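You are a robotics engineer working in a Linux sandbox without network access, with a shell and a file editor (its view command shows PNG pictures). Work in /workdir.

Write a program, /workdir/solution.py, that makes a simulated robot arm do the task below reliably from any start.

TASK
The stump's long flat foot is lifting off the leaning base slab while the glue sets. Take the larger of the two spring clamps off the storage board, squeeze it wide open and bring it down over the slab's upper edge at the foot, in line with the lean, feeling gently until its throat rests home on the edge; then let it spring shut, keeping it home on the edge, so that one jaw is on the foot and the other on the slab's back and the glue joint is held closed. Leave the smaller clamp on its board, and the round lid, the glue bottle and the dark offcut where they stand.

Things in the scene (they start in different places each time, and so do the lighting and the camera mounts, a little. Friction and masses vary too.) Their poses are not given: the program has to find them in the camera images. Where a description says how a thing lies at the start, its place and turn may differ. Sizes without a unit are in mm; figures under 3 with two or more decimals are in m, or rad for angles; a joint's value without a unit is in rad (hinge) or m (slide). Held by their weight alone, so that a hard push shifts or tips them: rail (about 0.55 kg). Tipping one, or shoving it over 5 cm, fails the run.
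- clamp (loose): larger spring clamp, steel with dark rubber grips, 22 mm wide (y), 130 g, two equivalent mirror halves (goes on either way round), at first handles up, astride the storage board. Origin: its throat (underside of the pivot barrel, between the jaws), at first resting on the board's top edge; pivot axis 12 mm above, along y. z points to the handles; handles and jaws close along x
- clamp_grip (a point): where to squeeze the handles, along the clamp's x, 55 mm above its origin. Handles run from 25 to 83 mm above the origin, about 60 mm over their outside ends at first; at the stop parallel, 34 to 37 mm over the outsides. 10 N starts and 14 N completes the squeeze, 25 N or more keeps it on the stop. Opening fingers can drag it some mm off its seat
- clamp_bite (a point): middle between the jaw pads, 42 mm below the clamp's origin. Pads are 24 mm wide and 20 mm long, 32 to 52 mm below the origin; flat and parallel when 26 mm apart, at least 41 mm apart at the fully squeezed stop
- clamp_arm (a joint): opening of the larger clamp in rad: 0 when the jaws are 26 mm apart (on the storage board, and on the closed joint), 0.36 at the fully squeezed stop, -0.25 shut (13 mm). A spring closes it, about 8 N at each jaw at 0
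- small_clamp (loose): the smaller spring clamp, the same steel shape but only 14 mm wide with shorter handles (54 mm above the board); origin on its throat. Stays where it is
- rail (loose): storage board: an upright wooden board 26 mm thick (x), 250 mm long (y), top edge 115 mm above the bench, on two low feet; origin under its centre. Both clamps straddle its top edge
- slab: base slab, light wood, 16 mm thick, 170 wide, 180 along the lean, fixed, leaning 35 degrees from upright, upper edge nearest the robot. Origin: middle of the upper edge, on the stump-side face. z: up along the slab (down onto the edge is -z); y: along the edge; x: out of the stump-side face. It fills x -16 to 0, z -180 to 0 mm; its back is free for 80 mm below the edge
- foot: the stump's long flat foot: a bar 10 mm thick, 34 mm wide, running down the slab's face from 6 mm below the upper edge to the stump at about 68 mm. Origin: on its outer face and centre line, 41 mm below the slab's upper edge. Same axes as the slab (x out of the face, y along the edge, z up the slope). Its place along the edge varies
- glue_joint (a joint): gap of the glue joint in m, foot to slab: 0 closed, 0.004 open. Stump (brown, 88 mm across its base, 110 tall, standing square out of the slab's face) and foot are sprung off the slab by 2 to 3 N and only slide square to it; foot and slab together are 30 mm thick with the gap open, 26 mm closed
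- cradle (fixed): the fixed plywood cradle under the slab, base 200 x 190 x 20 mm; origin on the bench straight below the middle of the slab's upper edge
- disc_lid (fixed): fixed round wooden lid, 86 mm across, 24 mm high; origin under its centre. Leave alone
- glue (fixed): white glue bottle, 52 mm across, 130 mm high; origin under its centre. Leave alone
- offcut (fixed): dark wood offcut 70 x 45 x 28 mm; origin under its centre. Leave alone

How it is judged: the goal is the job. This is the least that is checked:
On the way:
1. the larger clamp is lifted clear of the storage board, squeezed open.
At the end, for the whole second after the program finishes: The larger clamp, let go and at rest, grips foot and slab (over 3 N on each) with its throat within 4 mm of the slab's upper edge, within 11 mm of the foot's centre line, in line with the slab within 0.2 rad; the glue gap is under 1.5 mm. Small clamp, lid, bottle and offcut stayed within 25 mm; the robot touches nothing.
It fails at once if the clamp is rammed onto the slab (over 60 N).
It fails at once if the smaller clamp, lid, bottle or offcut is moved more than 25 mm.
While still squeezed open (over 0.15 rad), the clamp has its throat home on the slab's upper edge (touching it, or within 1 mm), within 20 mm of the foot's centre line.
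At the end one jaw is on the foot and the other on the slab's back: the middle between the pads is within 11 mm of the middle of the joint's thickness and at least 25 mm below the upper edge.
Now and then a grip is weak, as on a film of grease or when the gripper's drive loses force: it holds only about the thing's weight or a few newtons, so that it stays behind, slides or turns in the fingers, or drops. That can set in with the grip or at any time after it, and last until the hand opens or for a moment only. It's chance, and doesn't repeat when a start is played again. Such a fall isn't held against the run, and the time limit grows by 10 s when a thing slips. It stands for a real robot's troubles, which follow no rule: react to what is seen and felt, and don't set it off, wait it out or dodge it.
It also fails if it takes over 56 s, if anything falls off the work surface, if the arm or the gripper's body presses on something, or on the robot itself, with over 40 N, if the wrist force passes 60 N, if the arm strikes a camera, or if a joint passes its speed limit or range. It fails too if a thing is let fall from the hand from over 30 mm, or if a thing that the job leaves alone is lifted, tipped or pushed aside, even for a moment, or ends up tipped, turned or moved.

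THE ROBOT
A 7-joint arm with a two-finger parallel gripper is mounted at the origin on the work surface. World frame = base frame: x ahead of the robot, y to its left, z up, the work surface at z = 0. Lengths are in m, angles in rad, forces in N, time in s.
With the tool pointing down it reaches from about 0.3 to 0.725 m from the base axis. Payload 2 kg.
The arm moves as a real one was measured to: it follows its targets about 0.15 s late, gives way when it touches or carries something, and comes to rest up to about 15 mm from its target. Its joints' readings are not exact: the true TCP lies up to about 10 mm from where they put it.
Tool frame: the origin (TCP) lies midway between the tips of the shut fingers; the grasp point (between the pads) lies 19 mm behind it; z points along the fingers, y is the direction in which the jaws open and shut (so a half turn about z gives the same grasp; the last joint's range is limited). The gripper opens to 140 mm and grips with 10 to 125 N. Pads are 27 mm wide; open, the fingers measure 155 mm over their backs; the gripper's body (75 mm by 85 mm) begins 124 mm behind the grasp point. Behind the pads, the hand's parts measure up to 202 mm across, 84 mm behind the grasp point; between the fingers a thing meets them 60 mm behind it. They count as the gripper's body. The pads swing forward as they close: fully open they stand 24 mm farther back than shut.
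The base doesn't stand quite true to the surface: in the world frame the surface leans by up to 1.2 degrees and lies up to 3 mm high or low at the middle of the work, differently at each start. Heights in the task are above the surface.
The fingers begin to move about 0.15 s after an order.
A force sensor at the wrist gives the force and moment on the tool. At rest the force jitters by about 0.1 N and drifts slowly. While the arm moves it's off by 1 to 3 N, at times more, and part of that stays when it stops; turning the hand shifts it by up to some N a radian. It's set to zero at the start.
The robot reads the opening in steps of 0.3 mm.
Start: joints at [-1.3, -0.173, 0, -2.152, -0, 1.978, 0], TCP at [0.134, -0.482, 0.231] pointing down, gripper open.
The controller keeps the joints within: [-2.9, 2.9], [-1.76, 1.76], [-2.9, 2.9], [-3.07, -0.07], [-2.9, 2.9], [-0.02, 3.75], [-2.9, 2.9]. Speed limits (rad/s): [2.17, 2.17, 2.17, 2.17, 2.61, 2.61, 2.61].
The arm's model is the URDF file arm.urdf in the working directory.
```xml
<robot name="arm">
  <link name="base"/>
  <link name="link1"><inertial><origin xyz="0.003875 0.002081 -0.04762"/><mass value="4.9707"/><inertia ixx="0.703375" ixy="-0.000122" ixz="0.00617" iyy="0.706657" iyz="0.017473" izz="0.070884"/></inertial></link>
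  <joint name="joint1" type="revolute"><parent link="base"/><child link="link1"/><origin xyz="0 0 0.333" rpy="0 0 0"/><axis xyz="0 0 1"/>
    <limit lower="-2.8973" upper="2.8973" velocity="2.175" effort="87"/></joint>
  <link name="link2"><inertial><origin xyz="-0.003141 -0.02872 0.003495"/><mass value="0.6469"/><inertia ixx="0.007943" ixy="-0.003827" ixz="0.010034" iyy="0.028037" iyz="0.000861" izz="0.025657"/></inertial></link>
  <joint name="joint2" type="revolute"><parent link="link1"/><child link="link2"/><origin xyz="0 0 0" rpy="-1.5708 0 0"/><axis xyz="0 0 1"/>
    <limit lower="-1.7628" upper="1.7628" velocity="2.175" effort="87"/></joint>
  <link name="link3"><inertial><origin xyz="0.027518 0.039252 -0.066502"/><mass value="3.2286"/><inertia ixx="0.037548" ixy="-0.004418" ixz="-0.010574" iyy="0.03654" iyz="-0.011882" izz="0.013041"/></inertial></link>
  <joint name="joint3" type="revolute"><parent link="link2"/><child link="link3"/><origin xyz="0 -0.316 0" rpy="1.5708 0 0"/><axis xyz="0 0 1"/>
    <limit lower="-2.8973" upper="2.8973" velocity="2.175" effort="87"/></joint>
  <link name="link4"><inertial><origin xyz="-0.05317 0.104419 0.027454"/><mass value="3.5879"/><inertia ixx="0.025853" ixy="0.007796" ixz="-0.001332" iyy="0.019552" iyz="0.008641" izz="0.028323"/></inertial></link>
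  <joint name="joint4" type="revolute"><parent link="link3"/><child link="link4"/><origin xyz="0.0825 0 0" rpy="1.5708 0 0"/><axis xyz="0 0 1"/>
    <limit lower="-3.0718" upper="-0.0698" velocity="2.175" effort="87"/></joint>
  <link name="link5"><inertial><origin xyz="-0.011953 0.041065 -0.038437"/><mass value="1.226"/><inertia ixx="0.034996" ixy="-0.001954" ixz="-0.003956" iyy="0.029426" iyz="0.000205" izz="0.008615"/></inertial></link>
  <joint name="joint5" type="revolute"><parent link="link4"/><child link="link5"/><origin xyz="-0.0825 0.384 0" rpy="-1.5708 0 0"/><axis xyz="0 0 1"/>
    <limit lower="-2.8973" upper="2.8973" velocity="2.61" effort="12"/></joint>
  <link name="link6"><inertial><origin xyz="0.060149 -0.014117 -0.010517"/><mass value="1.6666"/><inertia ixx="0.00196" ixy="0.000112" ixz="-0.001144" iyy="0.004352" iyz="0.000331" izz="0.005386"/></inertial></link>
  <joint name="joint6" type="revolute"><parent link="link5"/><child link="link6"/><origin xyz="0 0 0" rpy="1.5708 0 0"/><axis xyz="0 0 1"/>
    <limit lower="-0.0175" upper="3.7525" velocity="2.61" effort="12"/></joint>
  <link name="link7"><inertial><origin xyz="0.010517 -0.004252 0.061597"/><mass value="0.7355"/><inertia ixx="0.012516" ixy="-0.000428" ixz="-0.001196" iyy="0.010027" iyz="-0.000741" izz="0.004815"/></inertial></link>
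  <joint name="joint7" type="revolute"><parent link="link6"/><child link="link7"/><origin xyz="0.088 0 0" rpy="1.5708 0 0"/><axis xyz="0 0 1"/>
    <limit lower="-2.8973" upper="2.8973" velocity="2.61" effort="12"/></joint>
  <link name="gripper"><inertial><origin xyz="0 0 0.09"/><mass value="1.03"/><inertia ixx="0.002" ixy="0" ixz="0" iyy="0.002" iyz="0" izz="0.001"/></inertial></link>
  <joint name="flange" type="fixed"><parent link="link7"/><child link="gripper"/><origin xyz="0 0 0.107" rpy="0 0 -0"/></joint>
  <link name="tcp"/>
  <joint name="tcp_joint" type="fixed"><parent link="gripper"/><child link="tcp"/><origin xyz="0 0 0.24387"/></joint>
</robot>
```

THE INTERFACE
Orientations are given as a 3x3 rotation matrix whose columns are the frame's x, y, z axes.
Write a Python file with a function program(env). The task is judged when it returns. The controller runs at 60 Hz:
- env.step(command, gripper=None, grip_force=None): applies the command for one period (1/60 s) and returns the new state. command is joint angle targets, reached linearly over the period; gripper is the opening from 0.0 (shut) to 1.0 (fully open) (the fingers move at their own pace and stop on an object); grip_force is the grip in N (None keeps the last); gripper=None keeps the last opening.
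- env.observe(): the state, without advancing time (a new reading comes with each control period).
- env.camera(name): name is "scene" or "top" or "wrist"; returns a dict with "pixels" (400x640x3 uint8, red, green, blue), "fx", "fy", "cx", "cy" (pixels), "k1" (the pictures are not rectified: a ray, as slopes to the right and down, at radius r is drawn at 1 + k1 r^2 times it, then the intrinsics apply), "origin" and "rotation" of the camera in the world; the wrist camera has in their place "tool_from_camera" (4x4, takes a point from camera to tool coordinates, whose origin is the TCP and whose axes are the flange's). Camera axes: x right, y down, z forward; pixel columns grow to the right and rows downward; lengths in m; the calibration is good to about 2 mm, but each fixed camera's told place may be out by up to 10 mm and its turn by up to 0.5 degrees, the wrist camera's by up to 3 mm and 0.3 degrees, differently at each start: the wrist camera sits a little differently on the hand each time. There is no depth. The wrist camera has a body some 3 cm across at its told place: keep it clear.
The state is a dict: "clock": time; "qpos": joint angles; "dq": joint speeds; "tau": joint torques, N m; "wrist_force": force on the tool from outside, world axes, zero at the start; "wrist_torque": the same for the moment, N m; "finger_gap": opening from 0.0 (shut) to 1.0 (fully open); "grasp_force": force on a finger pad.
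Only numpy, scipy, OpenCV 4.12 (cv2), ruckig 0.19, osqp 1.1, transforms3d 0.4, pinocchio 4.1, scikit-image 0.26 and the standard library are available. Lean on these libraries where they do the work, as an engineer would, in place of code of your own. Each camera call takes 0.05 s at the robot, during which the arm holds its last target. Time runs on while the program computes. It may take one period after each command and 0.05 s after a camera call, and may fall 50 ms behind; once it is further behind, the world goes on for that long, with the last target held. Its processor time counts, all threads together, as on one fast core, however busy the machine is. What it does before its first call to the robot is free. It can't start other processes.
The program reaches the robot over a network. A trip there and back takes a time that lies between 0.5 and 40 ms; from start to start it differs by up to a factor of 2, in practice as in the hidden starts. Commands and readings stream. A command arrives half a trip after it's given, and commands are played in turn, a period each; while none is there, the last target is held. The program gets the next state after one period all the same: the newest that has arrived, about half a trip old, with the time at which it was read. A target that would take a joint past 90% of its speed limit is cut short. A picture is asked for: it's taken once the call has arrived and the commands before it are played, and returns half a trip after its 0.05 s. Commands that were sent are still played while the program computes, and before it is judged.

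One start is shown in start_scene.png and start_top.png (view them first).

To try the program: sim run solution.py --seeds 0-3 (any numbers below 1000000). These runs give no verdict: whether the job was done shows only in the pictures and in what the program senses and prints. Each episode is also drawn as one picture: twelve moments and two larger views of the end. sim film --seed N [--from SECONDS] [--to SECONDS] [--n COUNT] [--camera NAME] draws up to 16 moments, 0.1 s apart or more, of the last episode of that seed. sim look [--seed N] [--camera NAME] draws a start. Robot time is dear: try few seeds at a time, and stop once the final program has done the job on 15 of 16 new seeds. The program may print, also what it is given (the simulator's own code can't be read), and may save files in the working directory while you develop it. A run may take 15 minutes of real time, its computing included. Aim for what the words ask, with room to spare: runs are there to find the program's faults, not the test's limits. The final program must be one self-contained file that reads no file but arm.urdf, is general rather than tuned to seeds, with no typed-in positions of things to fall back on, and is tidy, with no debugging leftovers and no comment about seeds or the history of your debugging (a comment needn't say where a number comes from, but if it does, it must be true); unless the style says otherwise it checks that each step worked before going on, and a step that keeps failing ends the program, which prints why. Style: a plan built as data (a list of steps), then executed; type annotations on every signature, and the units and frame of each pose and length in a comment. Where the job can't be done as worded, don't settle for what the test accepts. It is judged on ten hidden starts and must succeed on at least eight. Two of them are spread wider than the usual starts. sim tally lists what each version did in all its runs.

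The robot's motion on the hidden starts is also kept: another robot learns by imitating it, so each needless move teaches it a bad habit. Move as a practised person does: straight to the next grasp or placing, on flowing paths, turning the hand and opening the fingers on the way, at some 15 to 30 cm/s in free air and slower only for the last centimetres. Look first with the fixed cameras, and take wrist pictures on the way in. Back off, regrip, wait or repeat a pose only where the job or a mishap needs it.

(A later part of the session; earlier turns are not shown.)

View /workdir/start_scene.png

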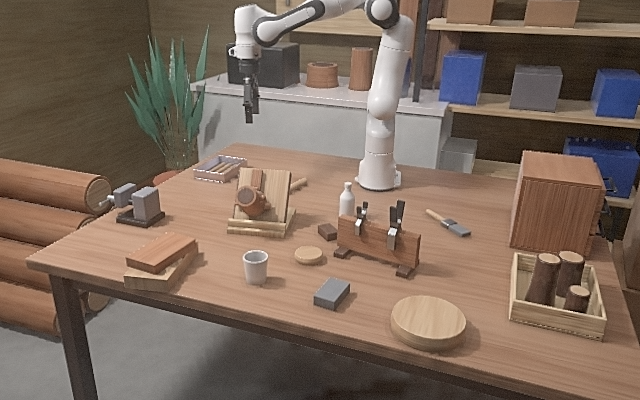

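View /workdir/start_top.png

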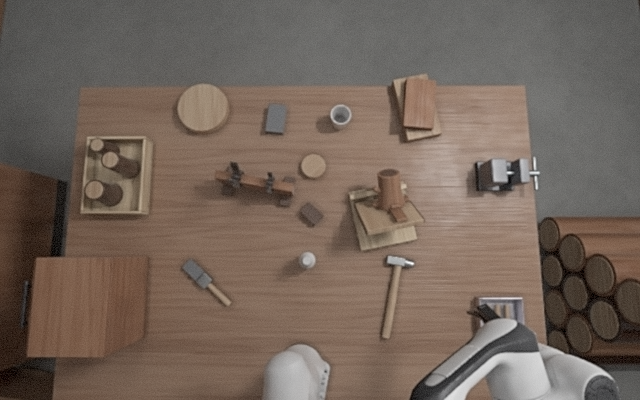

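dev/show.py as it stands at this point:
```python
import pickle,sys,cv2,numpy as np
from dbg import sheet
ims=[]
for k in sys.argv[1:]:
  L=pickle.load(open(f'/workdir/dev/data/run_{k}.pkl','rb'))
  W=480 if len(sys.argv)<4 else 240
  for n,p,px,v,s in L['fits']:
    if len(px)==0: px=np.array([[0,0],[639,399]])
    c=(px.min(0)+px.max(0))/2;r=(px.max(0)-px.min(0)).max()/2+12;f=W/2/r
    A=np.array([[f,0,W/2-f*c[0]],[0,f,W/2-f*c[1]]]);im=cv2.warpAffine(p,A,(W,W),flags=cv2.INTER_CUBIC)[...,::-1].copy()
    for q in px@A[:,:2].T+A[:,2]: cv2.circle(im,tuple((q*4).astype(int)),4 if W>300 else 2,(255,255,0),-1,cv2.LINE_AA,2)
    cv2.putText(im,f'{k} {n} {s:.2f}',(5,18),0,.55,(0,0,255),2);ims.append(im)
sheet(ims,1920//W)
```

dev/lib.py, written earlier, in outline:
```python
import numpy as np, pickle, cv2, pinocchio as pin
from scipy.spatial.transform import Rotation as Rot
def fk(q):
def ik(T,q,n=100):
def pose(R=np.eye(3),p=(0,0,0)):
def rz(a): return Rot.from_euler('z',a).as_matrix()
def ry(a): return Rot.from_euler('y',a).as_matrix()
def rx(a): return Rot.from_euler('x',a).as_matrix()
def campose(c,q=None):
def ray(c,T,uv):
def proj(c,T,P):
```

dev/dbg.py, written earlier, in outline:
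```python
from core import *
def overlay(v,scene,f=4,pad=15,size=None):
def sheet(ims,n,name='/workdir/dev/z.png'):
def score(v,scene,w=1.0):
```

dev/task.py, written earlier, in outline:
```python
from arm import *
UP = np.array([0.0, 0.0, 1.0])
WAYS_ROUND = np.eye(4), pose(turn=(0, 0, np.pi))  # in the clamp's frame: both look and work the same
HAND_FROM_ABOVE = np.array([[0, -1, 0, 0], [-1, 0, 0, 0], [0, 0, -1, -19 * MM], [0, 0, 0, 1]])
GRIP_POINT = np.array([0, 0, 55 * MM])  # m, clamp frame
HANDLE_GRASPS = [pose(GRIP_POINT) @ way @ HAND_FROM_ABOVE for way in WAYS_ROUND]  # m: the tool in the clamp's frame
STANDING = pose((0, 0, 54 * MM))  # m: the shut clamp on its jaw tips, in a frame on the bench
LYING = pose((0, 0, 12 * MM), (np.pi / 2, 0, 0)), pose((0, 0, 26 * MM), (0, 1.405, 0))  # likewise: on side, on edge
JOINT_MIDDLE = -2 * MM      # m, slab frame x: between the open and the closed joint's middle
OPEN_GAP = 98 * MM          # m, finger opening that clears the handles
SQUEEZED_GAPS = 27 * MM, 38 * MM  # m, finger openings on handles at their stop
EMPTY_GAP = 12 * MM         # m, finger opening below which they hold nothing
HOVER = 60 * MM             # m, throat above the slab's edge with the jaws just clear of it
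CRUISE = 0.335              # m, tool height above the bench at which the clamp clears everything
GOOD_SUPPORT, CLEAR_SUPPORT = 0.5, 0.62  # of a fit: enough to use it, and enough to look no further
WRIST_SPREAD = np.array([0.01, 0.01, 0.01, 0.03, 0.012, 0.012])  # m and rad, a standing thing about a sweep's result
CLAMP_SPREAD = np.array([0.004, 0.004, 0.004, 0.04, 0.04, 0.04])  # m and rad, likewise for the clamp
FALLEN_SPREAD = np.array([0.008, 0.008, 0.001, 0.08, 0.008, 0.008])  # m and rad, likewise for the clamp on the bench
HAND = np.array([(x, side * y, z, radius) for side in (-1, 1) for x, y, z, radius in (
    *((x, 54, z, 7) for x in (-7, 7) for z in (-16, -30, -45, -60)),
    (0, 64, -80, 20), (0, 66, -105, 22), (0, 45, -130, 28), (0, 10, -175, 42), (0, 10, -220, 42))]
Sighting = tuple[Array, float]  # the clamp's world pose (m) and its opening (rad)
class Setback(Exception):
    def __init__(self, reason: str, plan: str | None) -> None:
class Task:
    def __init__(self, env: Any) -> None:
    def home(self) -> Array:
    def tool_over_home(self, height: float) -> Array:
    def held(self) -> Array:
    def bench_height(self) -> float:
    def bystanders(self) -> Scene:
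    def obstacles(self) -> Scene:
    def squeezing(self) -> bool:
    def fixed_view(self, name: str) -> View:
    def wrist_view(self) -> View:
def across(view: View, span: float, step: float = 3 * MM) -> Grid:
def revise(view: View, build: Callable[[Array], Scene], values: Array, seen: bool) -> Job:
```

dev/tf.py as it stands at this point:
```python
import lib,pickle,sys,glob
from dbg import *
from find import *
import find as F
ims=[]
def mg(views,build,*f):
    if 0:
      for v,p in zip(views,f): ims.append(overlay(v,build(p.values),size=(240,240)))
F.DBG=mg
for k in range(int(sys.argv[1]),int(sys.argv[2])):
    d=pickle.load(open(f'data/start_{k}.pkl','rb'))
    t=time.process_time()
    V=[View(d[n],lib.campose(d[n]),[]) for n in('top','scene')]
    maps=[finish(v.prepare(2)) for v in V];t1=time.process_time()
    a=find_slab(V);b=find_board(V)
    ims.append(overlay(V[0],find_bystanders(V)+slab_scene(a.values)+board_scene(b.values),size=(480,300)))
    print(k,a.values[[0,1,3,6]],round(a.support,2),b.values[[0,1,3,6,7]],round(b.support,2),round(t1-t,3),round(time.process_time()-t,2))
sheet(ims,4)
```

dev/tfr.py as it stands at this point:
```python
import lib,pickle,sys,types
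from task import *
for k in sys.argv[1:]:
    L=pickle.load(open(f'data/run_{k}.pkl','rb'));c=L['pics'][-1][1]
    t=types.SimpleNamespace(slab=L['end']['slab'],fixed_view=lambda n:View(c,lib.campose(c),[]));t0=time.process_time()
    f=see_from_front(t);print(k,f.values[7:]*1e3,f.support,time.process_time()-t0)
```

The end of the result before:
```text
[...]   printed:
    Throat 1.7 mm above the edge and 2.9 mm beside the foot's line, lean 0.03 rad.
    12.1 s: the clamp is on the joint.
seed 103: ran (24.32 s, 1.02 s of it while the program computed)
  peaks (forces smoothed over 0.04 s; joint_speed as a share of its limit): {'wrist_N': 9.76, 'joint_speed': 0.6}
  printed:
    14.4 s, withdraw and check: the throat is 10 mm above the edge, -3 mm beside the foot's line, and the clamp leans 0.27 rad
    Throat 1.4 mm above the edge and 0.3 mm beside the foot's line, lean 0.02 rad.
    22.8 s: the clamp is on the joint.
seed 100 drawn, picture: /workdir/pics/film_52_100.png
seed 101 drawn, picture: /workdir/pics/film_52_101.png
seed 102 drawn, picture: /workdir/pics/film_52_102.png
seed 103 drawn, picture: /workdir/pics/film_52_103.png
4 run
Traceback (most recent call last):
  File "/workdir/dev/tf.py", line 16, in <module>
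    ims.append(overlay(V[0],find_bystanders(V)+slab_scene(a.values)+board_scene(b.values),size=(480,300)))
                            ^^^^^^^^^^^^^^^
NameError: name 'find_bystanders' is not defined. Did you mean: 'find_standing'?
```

```bash
cd /workdir; sim film --seed 103 --from 9.5 --to 15 --n 16 --camera wrist
```

View /workdir/pics/film_52_103.png

```text
picture: /workdir/pics/part_3_103.png
```

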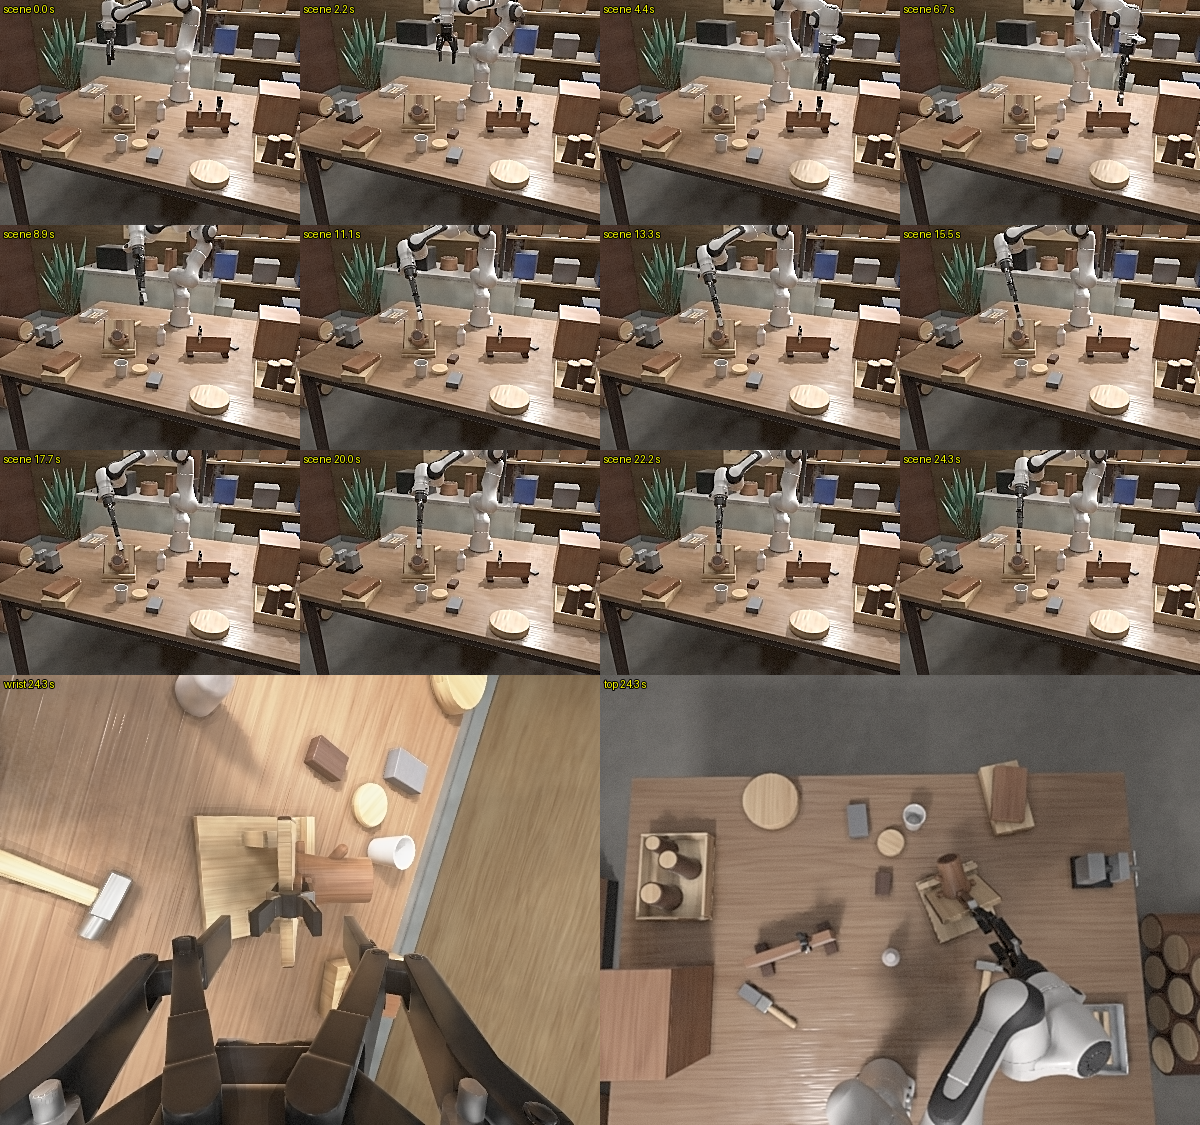

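```bash
cd /workdir; echo '{"v":1}' > dev/cfg.json; sed -i 's/find_bystanders(V)+//' dev/tf.py; sim run dev/try.py --seeds 103; cd dev; python show.py 30
```

View /workdir/dev/z.png

```text
seed 103: ran (24.45 s, 1.21 s of it while the program computed)
  peaks (forces smoothed over 0.04 s; joint_speed as a share of its limit): {'wrist_N': 9.49, 'joint_speed': 0.62}
  printed:
       4.11 board_scene 0.73 [0.4118 0.2514 0.0021] d [ 15.   -8.5   2.1 -31.   -0.5 -31.1   0.4   0.6]
       4.72 board_scene 0.71 [0.4089 0.2552 0.0003] d [ -2.9   3.8  -1.8   1.6 -11.3   0.3  -1.2  -1.4]
       6.01 squeeze [ 0.   0.  -0.   2.2  0.   2. ] F [ 0.2  0.2 -0.4] gap 31.8
       9.23 clamp0.36 0.64 [ 0.4168 -0.1967  0.3006] d [  0.8   8.7  -0.7 251.  -16.7  86.8]
       9.35 slab_scene 0.64 [ 0.4865 -0.2625 -0.0046] d [ -5.8 -10.9  -4.6   4.7  -3.5  11.4  -2.3]
       9.78 clamp0.36 0.63 [ 0.4343 -0.2913  0.2674] d [ -0.3  -0.4  -6.7 -27.2  -8.6  17. ]
       9.83 slab_scene 0.72 [ 0.4848 -0.2604 -0.0078] d [-1.7  2.1 -3.1 -6.   2.   2.5  0.8]
       10.46 clamp0.36 0.63 [ 0.4536 -0.2754  0.217 ] d [  0.2  -0.5  -7.5 -36.2  11.6  15.3]
       10.53 slab_scene 0.73 [ 0.4854 -0.2601 -0.0072] d [ 0.6  0.2  0.6  6.7 -3.8  3.6 -0.6]
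       12.53 clamp0.36 0.66 [ 0.4867 -0.2622  0.1695] d [  0.4   0.1   3.4  -3.6 -33.6  17.5]
       12.57 slab_scene 0.73 [ 0.4872 -0.258  -0.0063] d [ 1.8  2.1  0.9  3.   0.1 -6.2  0. ]
       12.57 seat [  1.9   2.5  -0.5  -4.8 -36.7  -0.9] F [ 0.9 -0.2  7.6] gap 31.8
       13.56 release [ -0.7   2.6 -13.3  -5.7 -32.7  -2.9] F [-0.4  0.2  2. ] gap 72.0
       14.28 clamp0.00 0.73 [ 0.4816 -0.2594  0.1729] d [  -0.2  -21.1  -40.6 -268.9   34.4  -12.9]
       14.28 slab_scene 0.69 [ 0.4852 -0.2587 -0.0109] d [-2.  -0.6 -4.6 -4.8  6.4 20.5  0.9]
    14.3 s, withdraw and check: the throat is 11 mm above the edge, -2 mm beside the foot's line, and the clamp leans 0.27 rad
       15.49 clamp0.00 0.73 [ 0.4811 -0.26    0.1727] d [  -2.9  -26.5  -63.4 -272.    36.5  -14.6]
       15.80 clamp0.00 0.72 [ 0.4812 -0.2598  0.1727] d [  -2.9  -26.6  -63.5 -274.2   36.1  -18.8]
       17.38 squeeze [ 0.2 -0.  -0.   5.2  0.9 -0.5] F [0.6 0.4 0. ] gap 31.6
       18.47 clamp0.36 0.69 [ 0.4584 -0.2662  0.2102] d [ -1.5   1.7  -4.4 -22.9  15.3  13.1]
       18.52 slab_scene 0.73 [ 0.4858 -0.2603 -0.0067] d [  0.6  -1.6   4.2   0.4  -7.  -14.3  -0.7]
       19.16 clamp0.36 0.66 [ 0.4592 -0.2705  0.2168] d [ 0.2  0.8 -2.3 -6.2  0.3  1.8]
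       19.23 slab_scene 0.77 [ 0.4882 -0.2605 -0.0045] d [ 2.3 -0.2  2.2 -5.1 -1.9 -9.3  0.6]
       20.83 clamp0.36 0.66 [ 0.4887 -0.2619  0.1699] d [  0.7   0.6  -3.1 -10.2  -5.1  -5.7]
       20.88 slab_scene 0.74 [ 0.491  -0.2586 -0.0024] d [ 2.8  1.9  2.1  2.2  0.9 -5.3  0.4]
       20.88 seat [ 2.8  1.3  3.2  0.9 -4.6 -8.6] F [ 1.2 -2.4  7.3] gap 31.6
       21.90 release [ -0.4   2.5  -8.    3.7   2.5 -10.3] F [-0.1 -0.6  0.7] gap 73.1
       22.62 clamp0.00 0.70 [ 0.4868 -0.2628  0.1755] d [  4.8   0.2 -50.3 -18.2  -6.8   6.9]
       22.62 slab_scene 0.60 [ 0.491  -0.2595 -0.0084] d [ 0.  -0.9 -6.   1.5  2.1 11.5 -0.7]
       22.62 slab_scene 0.61 [ 0.491  -0.2595 -0.0084] d [ 0.1 -0.9 -6.   1.9  2.4 11.  -0.7]
       22.62 slab_scene 0.70 [ 0.4803 -0.2665 -0.0143] d [-10.8  -7.   -6.   28.4   1.  -22.2  -0.7]
       front [-1.1  1.2 26.1] 0.77
    Throat 1.2 mm above the edge and 1.1 mm beside the foot's line, lean 0.03 rad.
       final [  0.4   0.8   9.9 -11.3   8.3  -0.6]
    22.7 s: the clamp is on the joint.
    saved 30
seed 103 drawn, picture: /workdir/pics/film_53_103.png
1 run
```

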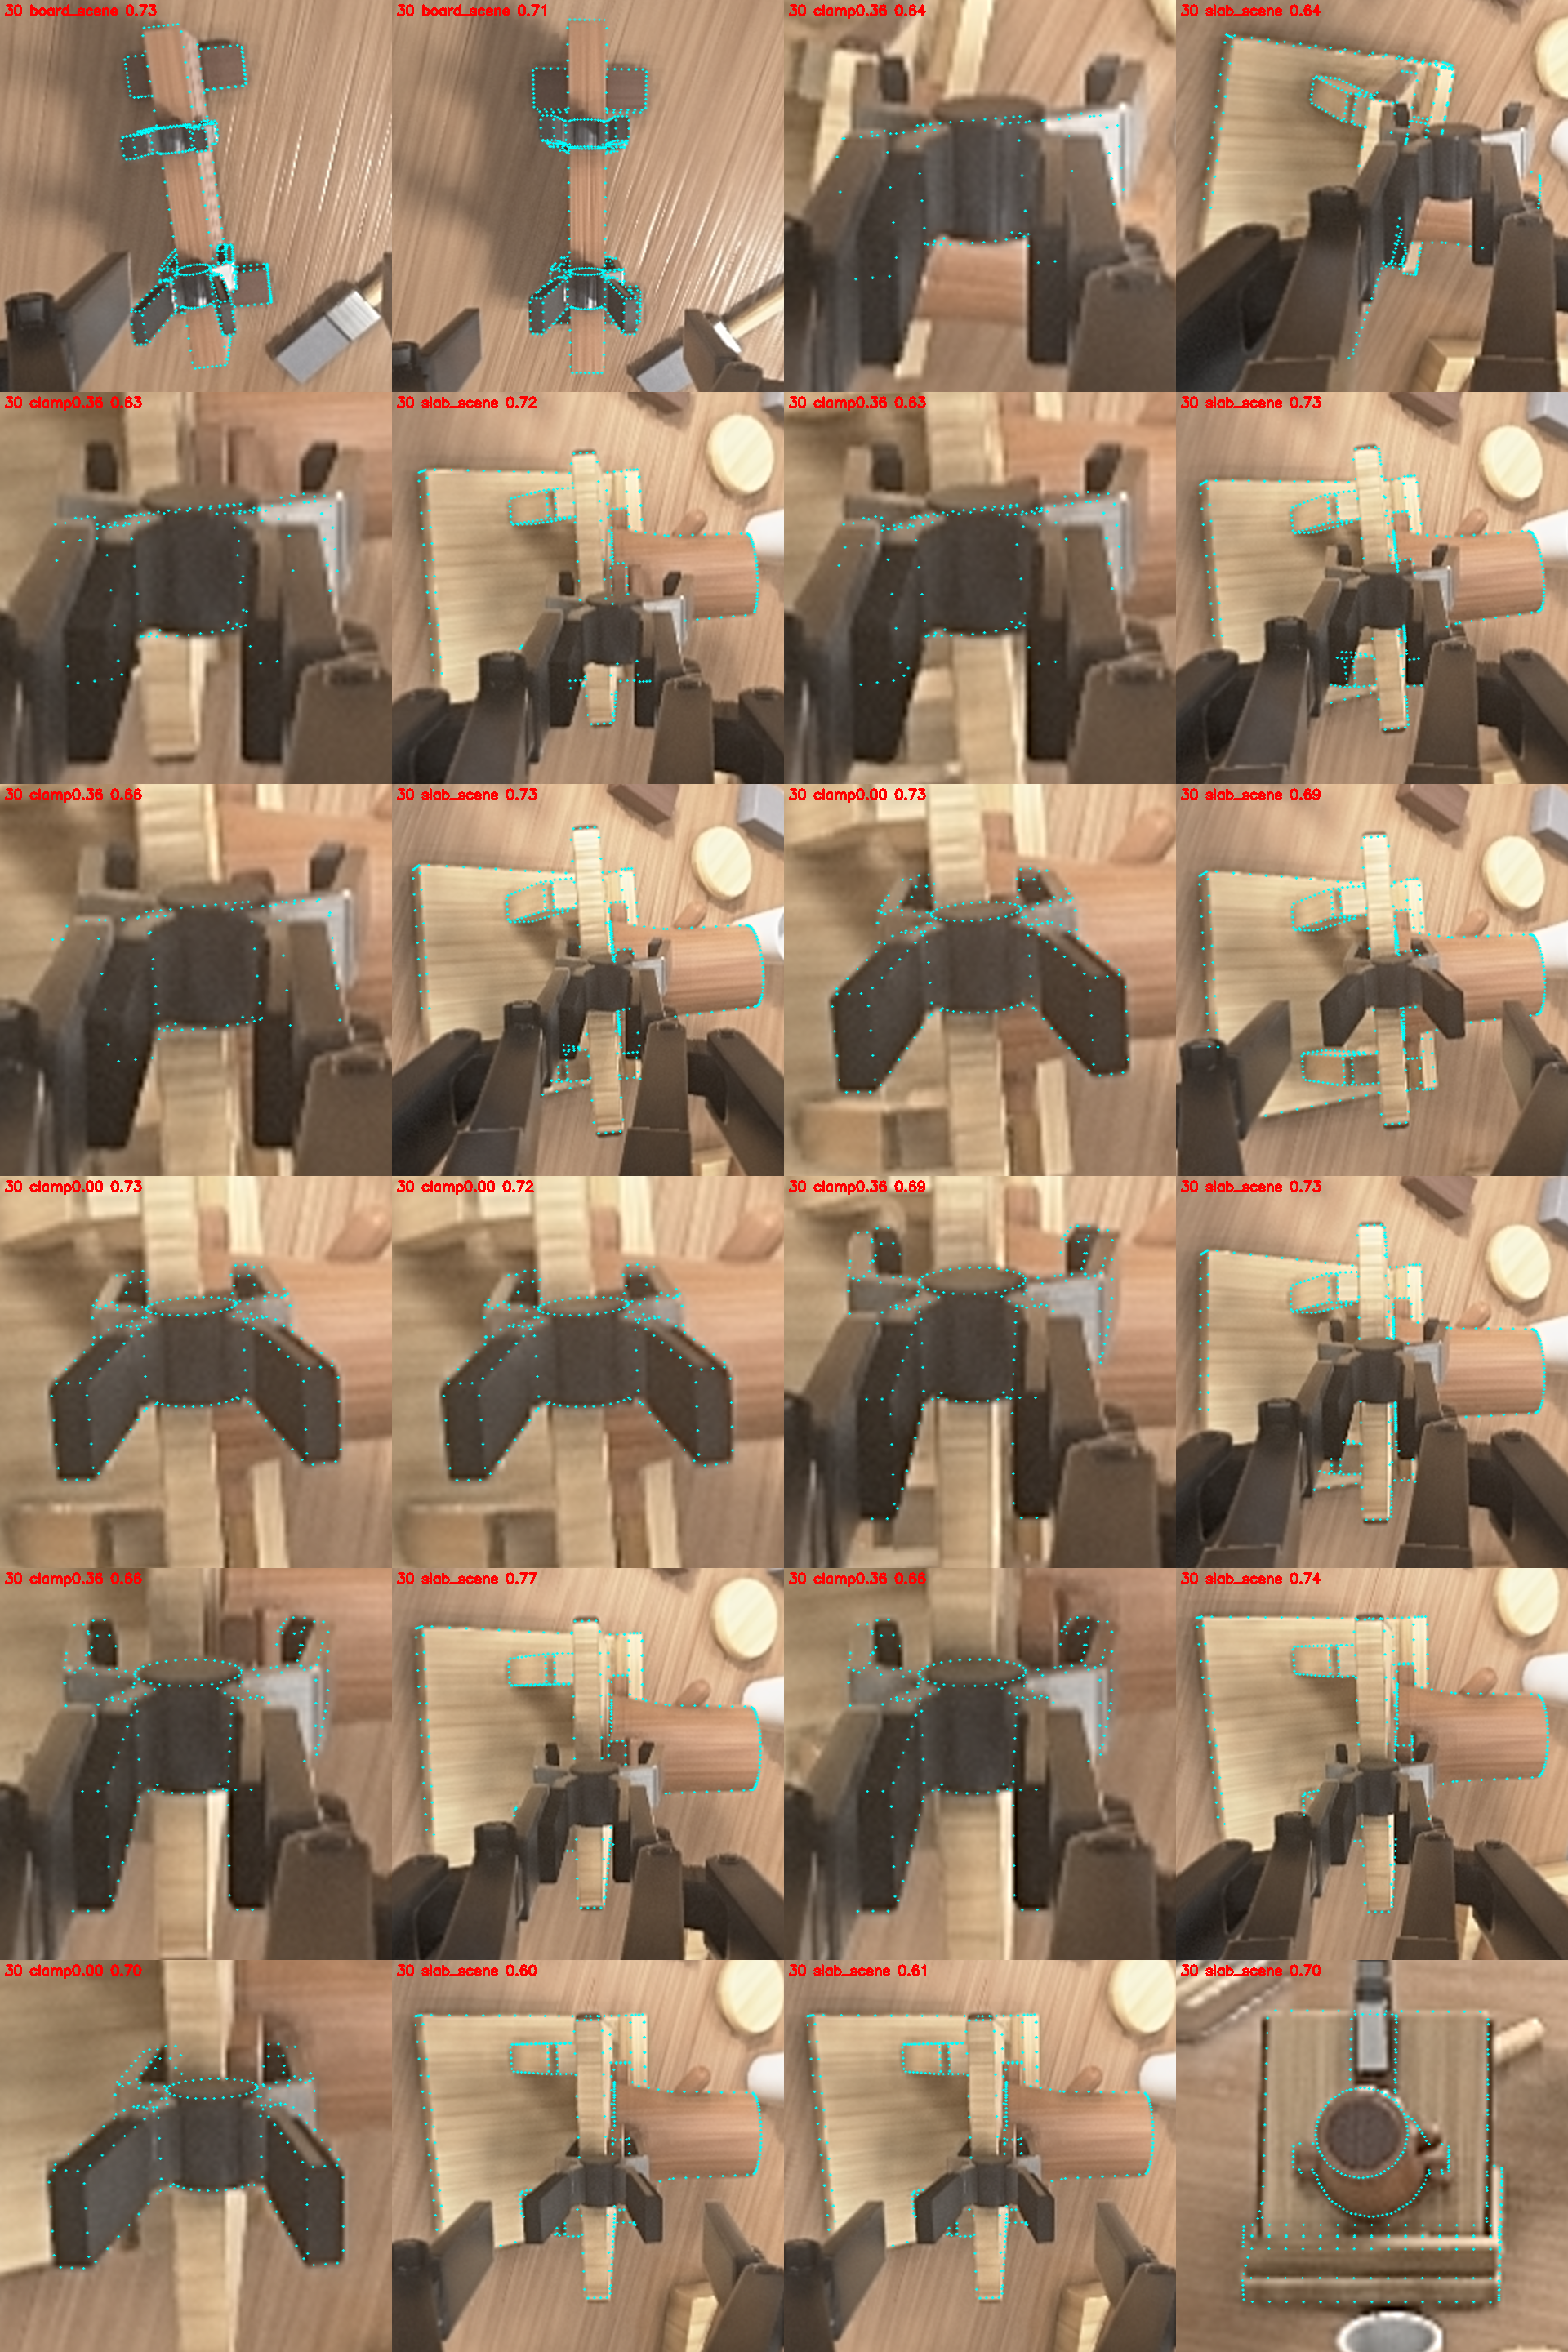

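```bash
cd /workdir/dev; export OMP_NUM_THREADS=1 OPENBLAS_NUM_THREADS=1; cat > th2.py <<'E'
import lib,pickle,sys,types
from dbg import *
from task import *
np.set_printoptions(precision=2,suppress=True,linewidth=200)
N=inv(HANDLE_GRASPS[0]);B=partial(clamp_scene,SQUEEZED)
def d(f): x=inv(N)@pose(f.values[:3],f.values[3:]);return np.r_[x[:3,3],pin.log3(x[:3,:3])]*1e3
def scores(v,f):
    ch,px,n=v.edges(B(f.values),v.blockers)
    if len(px)<30: return np.zeros(4)
    o=np.arange(-2.1,2.2,.7);c=v.contrast(px,n,o);pk=(c[:,1:-1]>=c[:,:-2])&(c[:,1:-1]>c[:,2:])
    s=(np.clip((c[:,1:-1]-.02)/.06,0,1)*pk*np.exp(-(o[1:-1]/1.2)**2)).max(1)
    w=1/np.exp(-(norm(px[:,None]-px,axis=2)/3)**2).sum(1)
    return np.array([f.support,w@s/w.sum(),w@s/50,w@(s-.35)/20])
R=[]
for k in list(range(9,25))+[27,28,29,30]:
    L=pickle.load(open(f'data/run_{k}.pkl','rb'));m=0
    for i,(n,p,b,a) in enumerate(L['pics']):
        g=a['finger_gap']*.14;T=np.eye(4)
        if n!='wrist' or not .028<g<.036: continue
        m+=1
        if m>(4 if k==30 else 2): continue
        v=View(p,L['end']['mount'],fingers(KNUCKLE,T,g)+fingers(PAD,T,g));finish(v.prepare(2.5))
        G=Grid(T[:3,[0,2]].T*[[3*MM],[5*MM]],(15,17))
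        st=finish(fit(v,B,clamp_values(N),CLAMP_SPREAD,(4,2.5,1.5,1)))
        F=[finish(seek(v,B,[clamp_values(N@pose(GRIP_POINT,(t,0,0))@pose(-GRIP_POINT))],G,CLAMP_SPREAD,1)) for t in np.linspace(-.6,.6,13)]
        bad=[scores(v,f) for f in F if abs(d(f)[3])>100 or abs(d(f)[2])>18]
        s=scores(v,st);R.append((s,np.max(bad,0)))
        print(k,i,d(st).round(),s,np.max(bad,0))
R=np.array(R);print('true min',R[:,0].min(0),'margin min',(R[:,0]-R[:,1]).min(0),'mean',(R[:,0]-R[:,1]).mean(0),'sd',(R[:,0]-R[:,1]).std(0))
E
python th2.py
```

```text
9 5 [  2.  -2.  -2. -11. -19.  -5.] [0.75 0.77 1.03 1.4 ] [0.71 0.67 0.87 0.66]
9 6 [  2.  -2.  -2. -12. -17.   2.] [0.76 0.77 1.04 1.42] [0.66 0.71 0.93 0.91]
10 5 [  2.  -2.  -6.   0. -23.  -4.] [0.77 0.79 1.06 1.48] [0.71 0.75 1.06 0.97]
10 6 [  2.  -3.  -7.   1. -13.  -2.] [0.73 0.8  1.05 1.47] [0.62 0.69 1.18 0.97]
11 5 [  2.  -1.  -2.  -3. -23.   7.] [0.73 0.74 1.01 1.34] [0.68 0.71 0.95 1.04]
11 6 [  2.  -1.  -1.  -7. -15.  -2.] [0.74 0.78 1.07 1.47] [0.65 0.69 0.9  0.74]
12 5 [-1.  3. -5.  6. 13. -7.] [0.74 0.77 1.17 1.58] [0.68 0.67 0.91 1.09]
12 6 [-1.  3. -6.  5. 17. -1.] [0.73 0.73 1.1  1.44] [0.65 0.68 0.78 0.72]
14 5 [  2.  -2.  -6.  -4. -17.  -3.] [0.77 0.79 1.05 1.47] [0.65 0.67 1.06 0.52]
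14 6 [  1.  -2.  -7.  -0. -12.  -5.] [0.76 0.79 1.04 1.45] [0.71 0.68 0.9  0.79]
15 5 [  2.  -1.  -2. -14. -29.  -1.] [0.74 0.78 1.06 1.47] [0.6  0.6  1.15 0.99]
15 6 [  1.  -2.  -7.  -3. -26.  -8.] [0.71 0.75 1.   1.33] [0.61 0.64 1.05 0.63]
16 5 [ -0.   4.  -1. -15.   9.   0.] [0.73 0.76 1.13 1.51] [0.56 0.59 0.82 0.43]
16 6 [ -0.   4.  -0. -15.   9.   3.] [0.74 0.74 1.12 1.48] [0.54 0.57 0.77 0.53]
17 5 [  2.  -2.  -6.  -4. -20.  -4.] [0.76 0.8  1.06 1.48] [0.67 0.71 1.05 0.66]
17 6 [  2.  -3.  -7.  -1. -15.  -6.] [0.76 0.8  1.05 1.47] [0.66 0.67 0.81 0.85]
18 5 [  2.  -1.  -3. -15. -29.  -4.] [0.74 0.77 1.05 1.43] [0.64 0.62 1.14 0.7 ]
18 6 [  1.  -2.  -7.  -3. -25. -13.] [0.69 0.77 1.02 1.38] [0.56 0.61 1.16 0.64]
19 5 [ -0.   3.  -1. -16.  11.   1.] [0.73 0.75 1.1  1.47] [0.51 0.57 0.69 0.41]
19 6 [ -1.   3.  -2. -17.  13.  -2.] [0.74 0.77 1.12 1.52] [0.55 0.53 0.86 0.34]
20 5 [ -0.   3.  -1. -12.   9.   5.] [0.72 0.74 1.1  1.45] [0.52 0.61 0.72 0.47]
20 6 [ -0.   4.  -1. -12.  11.  -1.] [0.72 0.73 1.09 1.42] [0.58 0.58 0.81 0.59]
21 5 [-1.  3. -3. -9.  8. -4.] [0.7  0.68 0.99 1.2 ] [0.47 0.51 0.79 0.43]
21 6 [-1.  3. -3. -9. 10. -0.] [0.67 0.66 0.97 1.15] [0.61 0.58 0.85 0.5 ]
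22 7 [  2.   3.  -5. -11.  -6.   8.] [0.6  0.61 0.88 0.93] [0.58 0.6  0.82 0.71]
22 8 [  3.   3.  -6.  -9. -40.  10.] [0.66 0.65 0.96 1.11] [0.57 0.65 0.78 0.41]
27 12 [  1.  -0.  -7. -12. -14. -44.] [0.48 0.54 0.73 0.63] [0.5  0.59 0.77 0.58]
27 13 [  1.   0.  -6. -12. -12.  -6.] [0.54 0.63 0.82 0.91] [0.6  0.66 0.83 0.66]
28 7 [ -0.  -3. -10.  -2.   0.   4.] [0.72 0.75 0.96 1.28] [0.67 0.68 0.98 0.69]
28 8 [  1.  -1.  -5. -12.  -5.  -0.] [0.71 0.76 1.02 1.38] [0.65 0.64 0.93 0.95]
29 5 [-1.  3. -5. -7. 19. -5.] [0.71 0.75 1.11 1.48] [0.64 0.66 1.   0.87]
29 6 [-2.  2. -6. -6. 19. -7.] [0.73 0.77 1.13 1.53] [0.53 0.63 1.06 0.66]
30 5 [  1.  -2.  -7.   4.  21. -40.] [0.57 0.59 0.87 0.89] [0.6  0.65 0.82 0.88]
30 6 [  2.  -3.  -7.  -2. -13.  -9.] [0.65 0.66 0.89 1.05] [0.64 0.6  0.79 0.79]
30 7 [  2.  -2.  -6.  -4. -16.   1.] [0.7  0.71 0.96 1.22] [0.67 0.68 0.9  0.86]
30 8 [ 1. -3. -8. -1. -9.  0.] [0.66 0.69 0.91 1.12] [0.65 0.67 0.86 0.86]
true min [0.48 0.54 0.73 0.63] margin min [-0.05 -0.06 -0.14  0.01] mean [0.09 0.09 0.11 0.62] sd [0.07 0.07 0.14 0.28]
```

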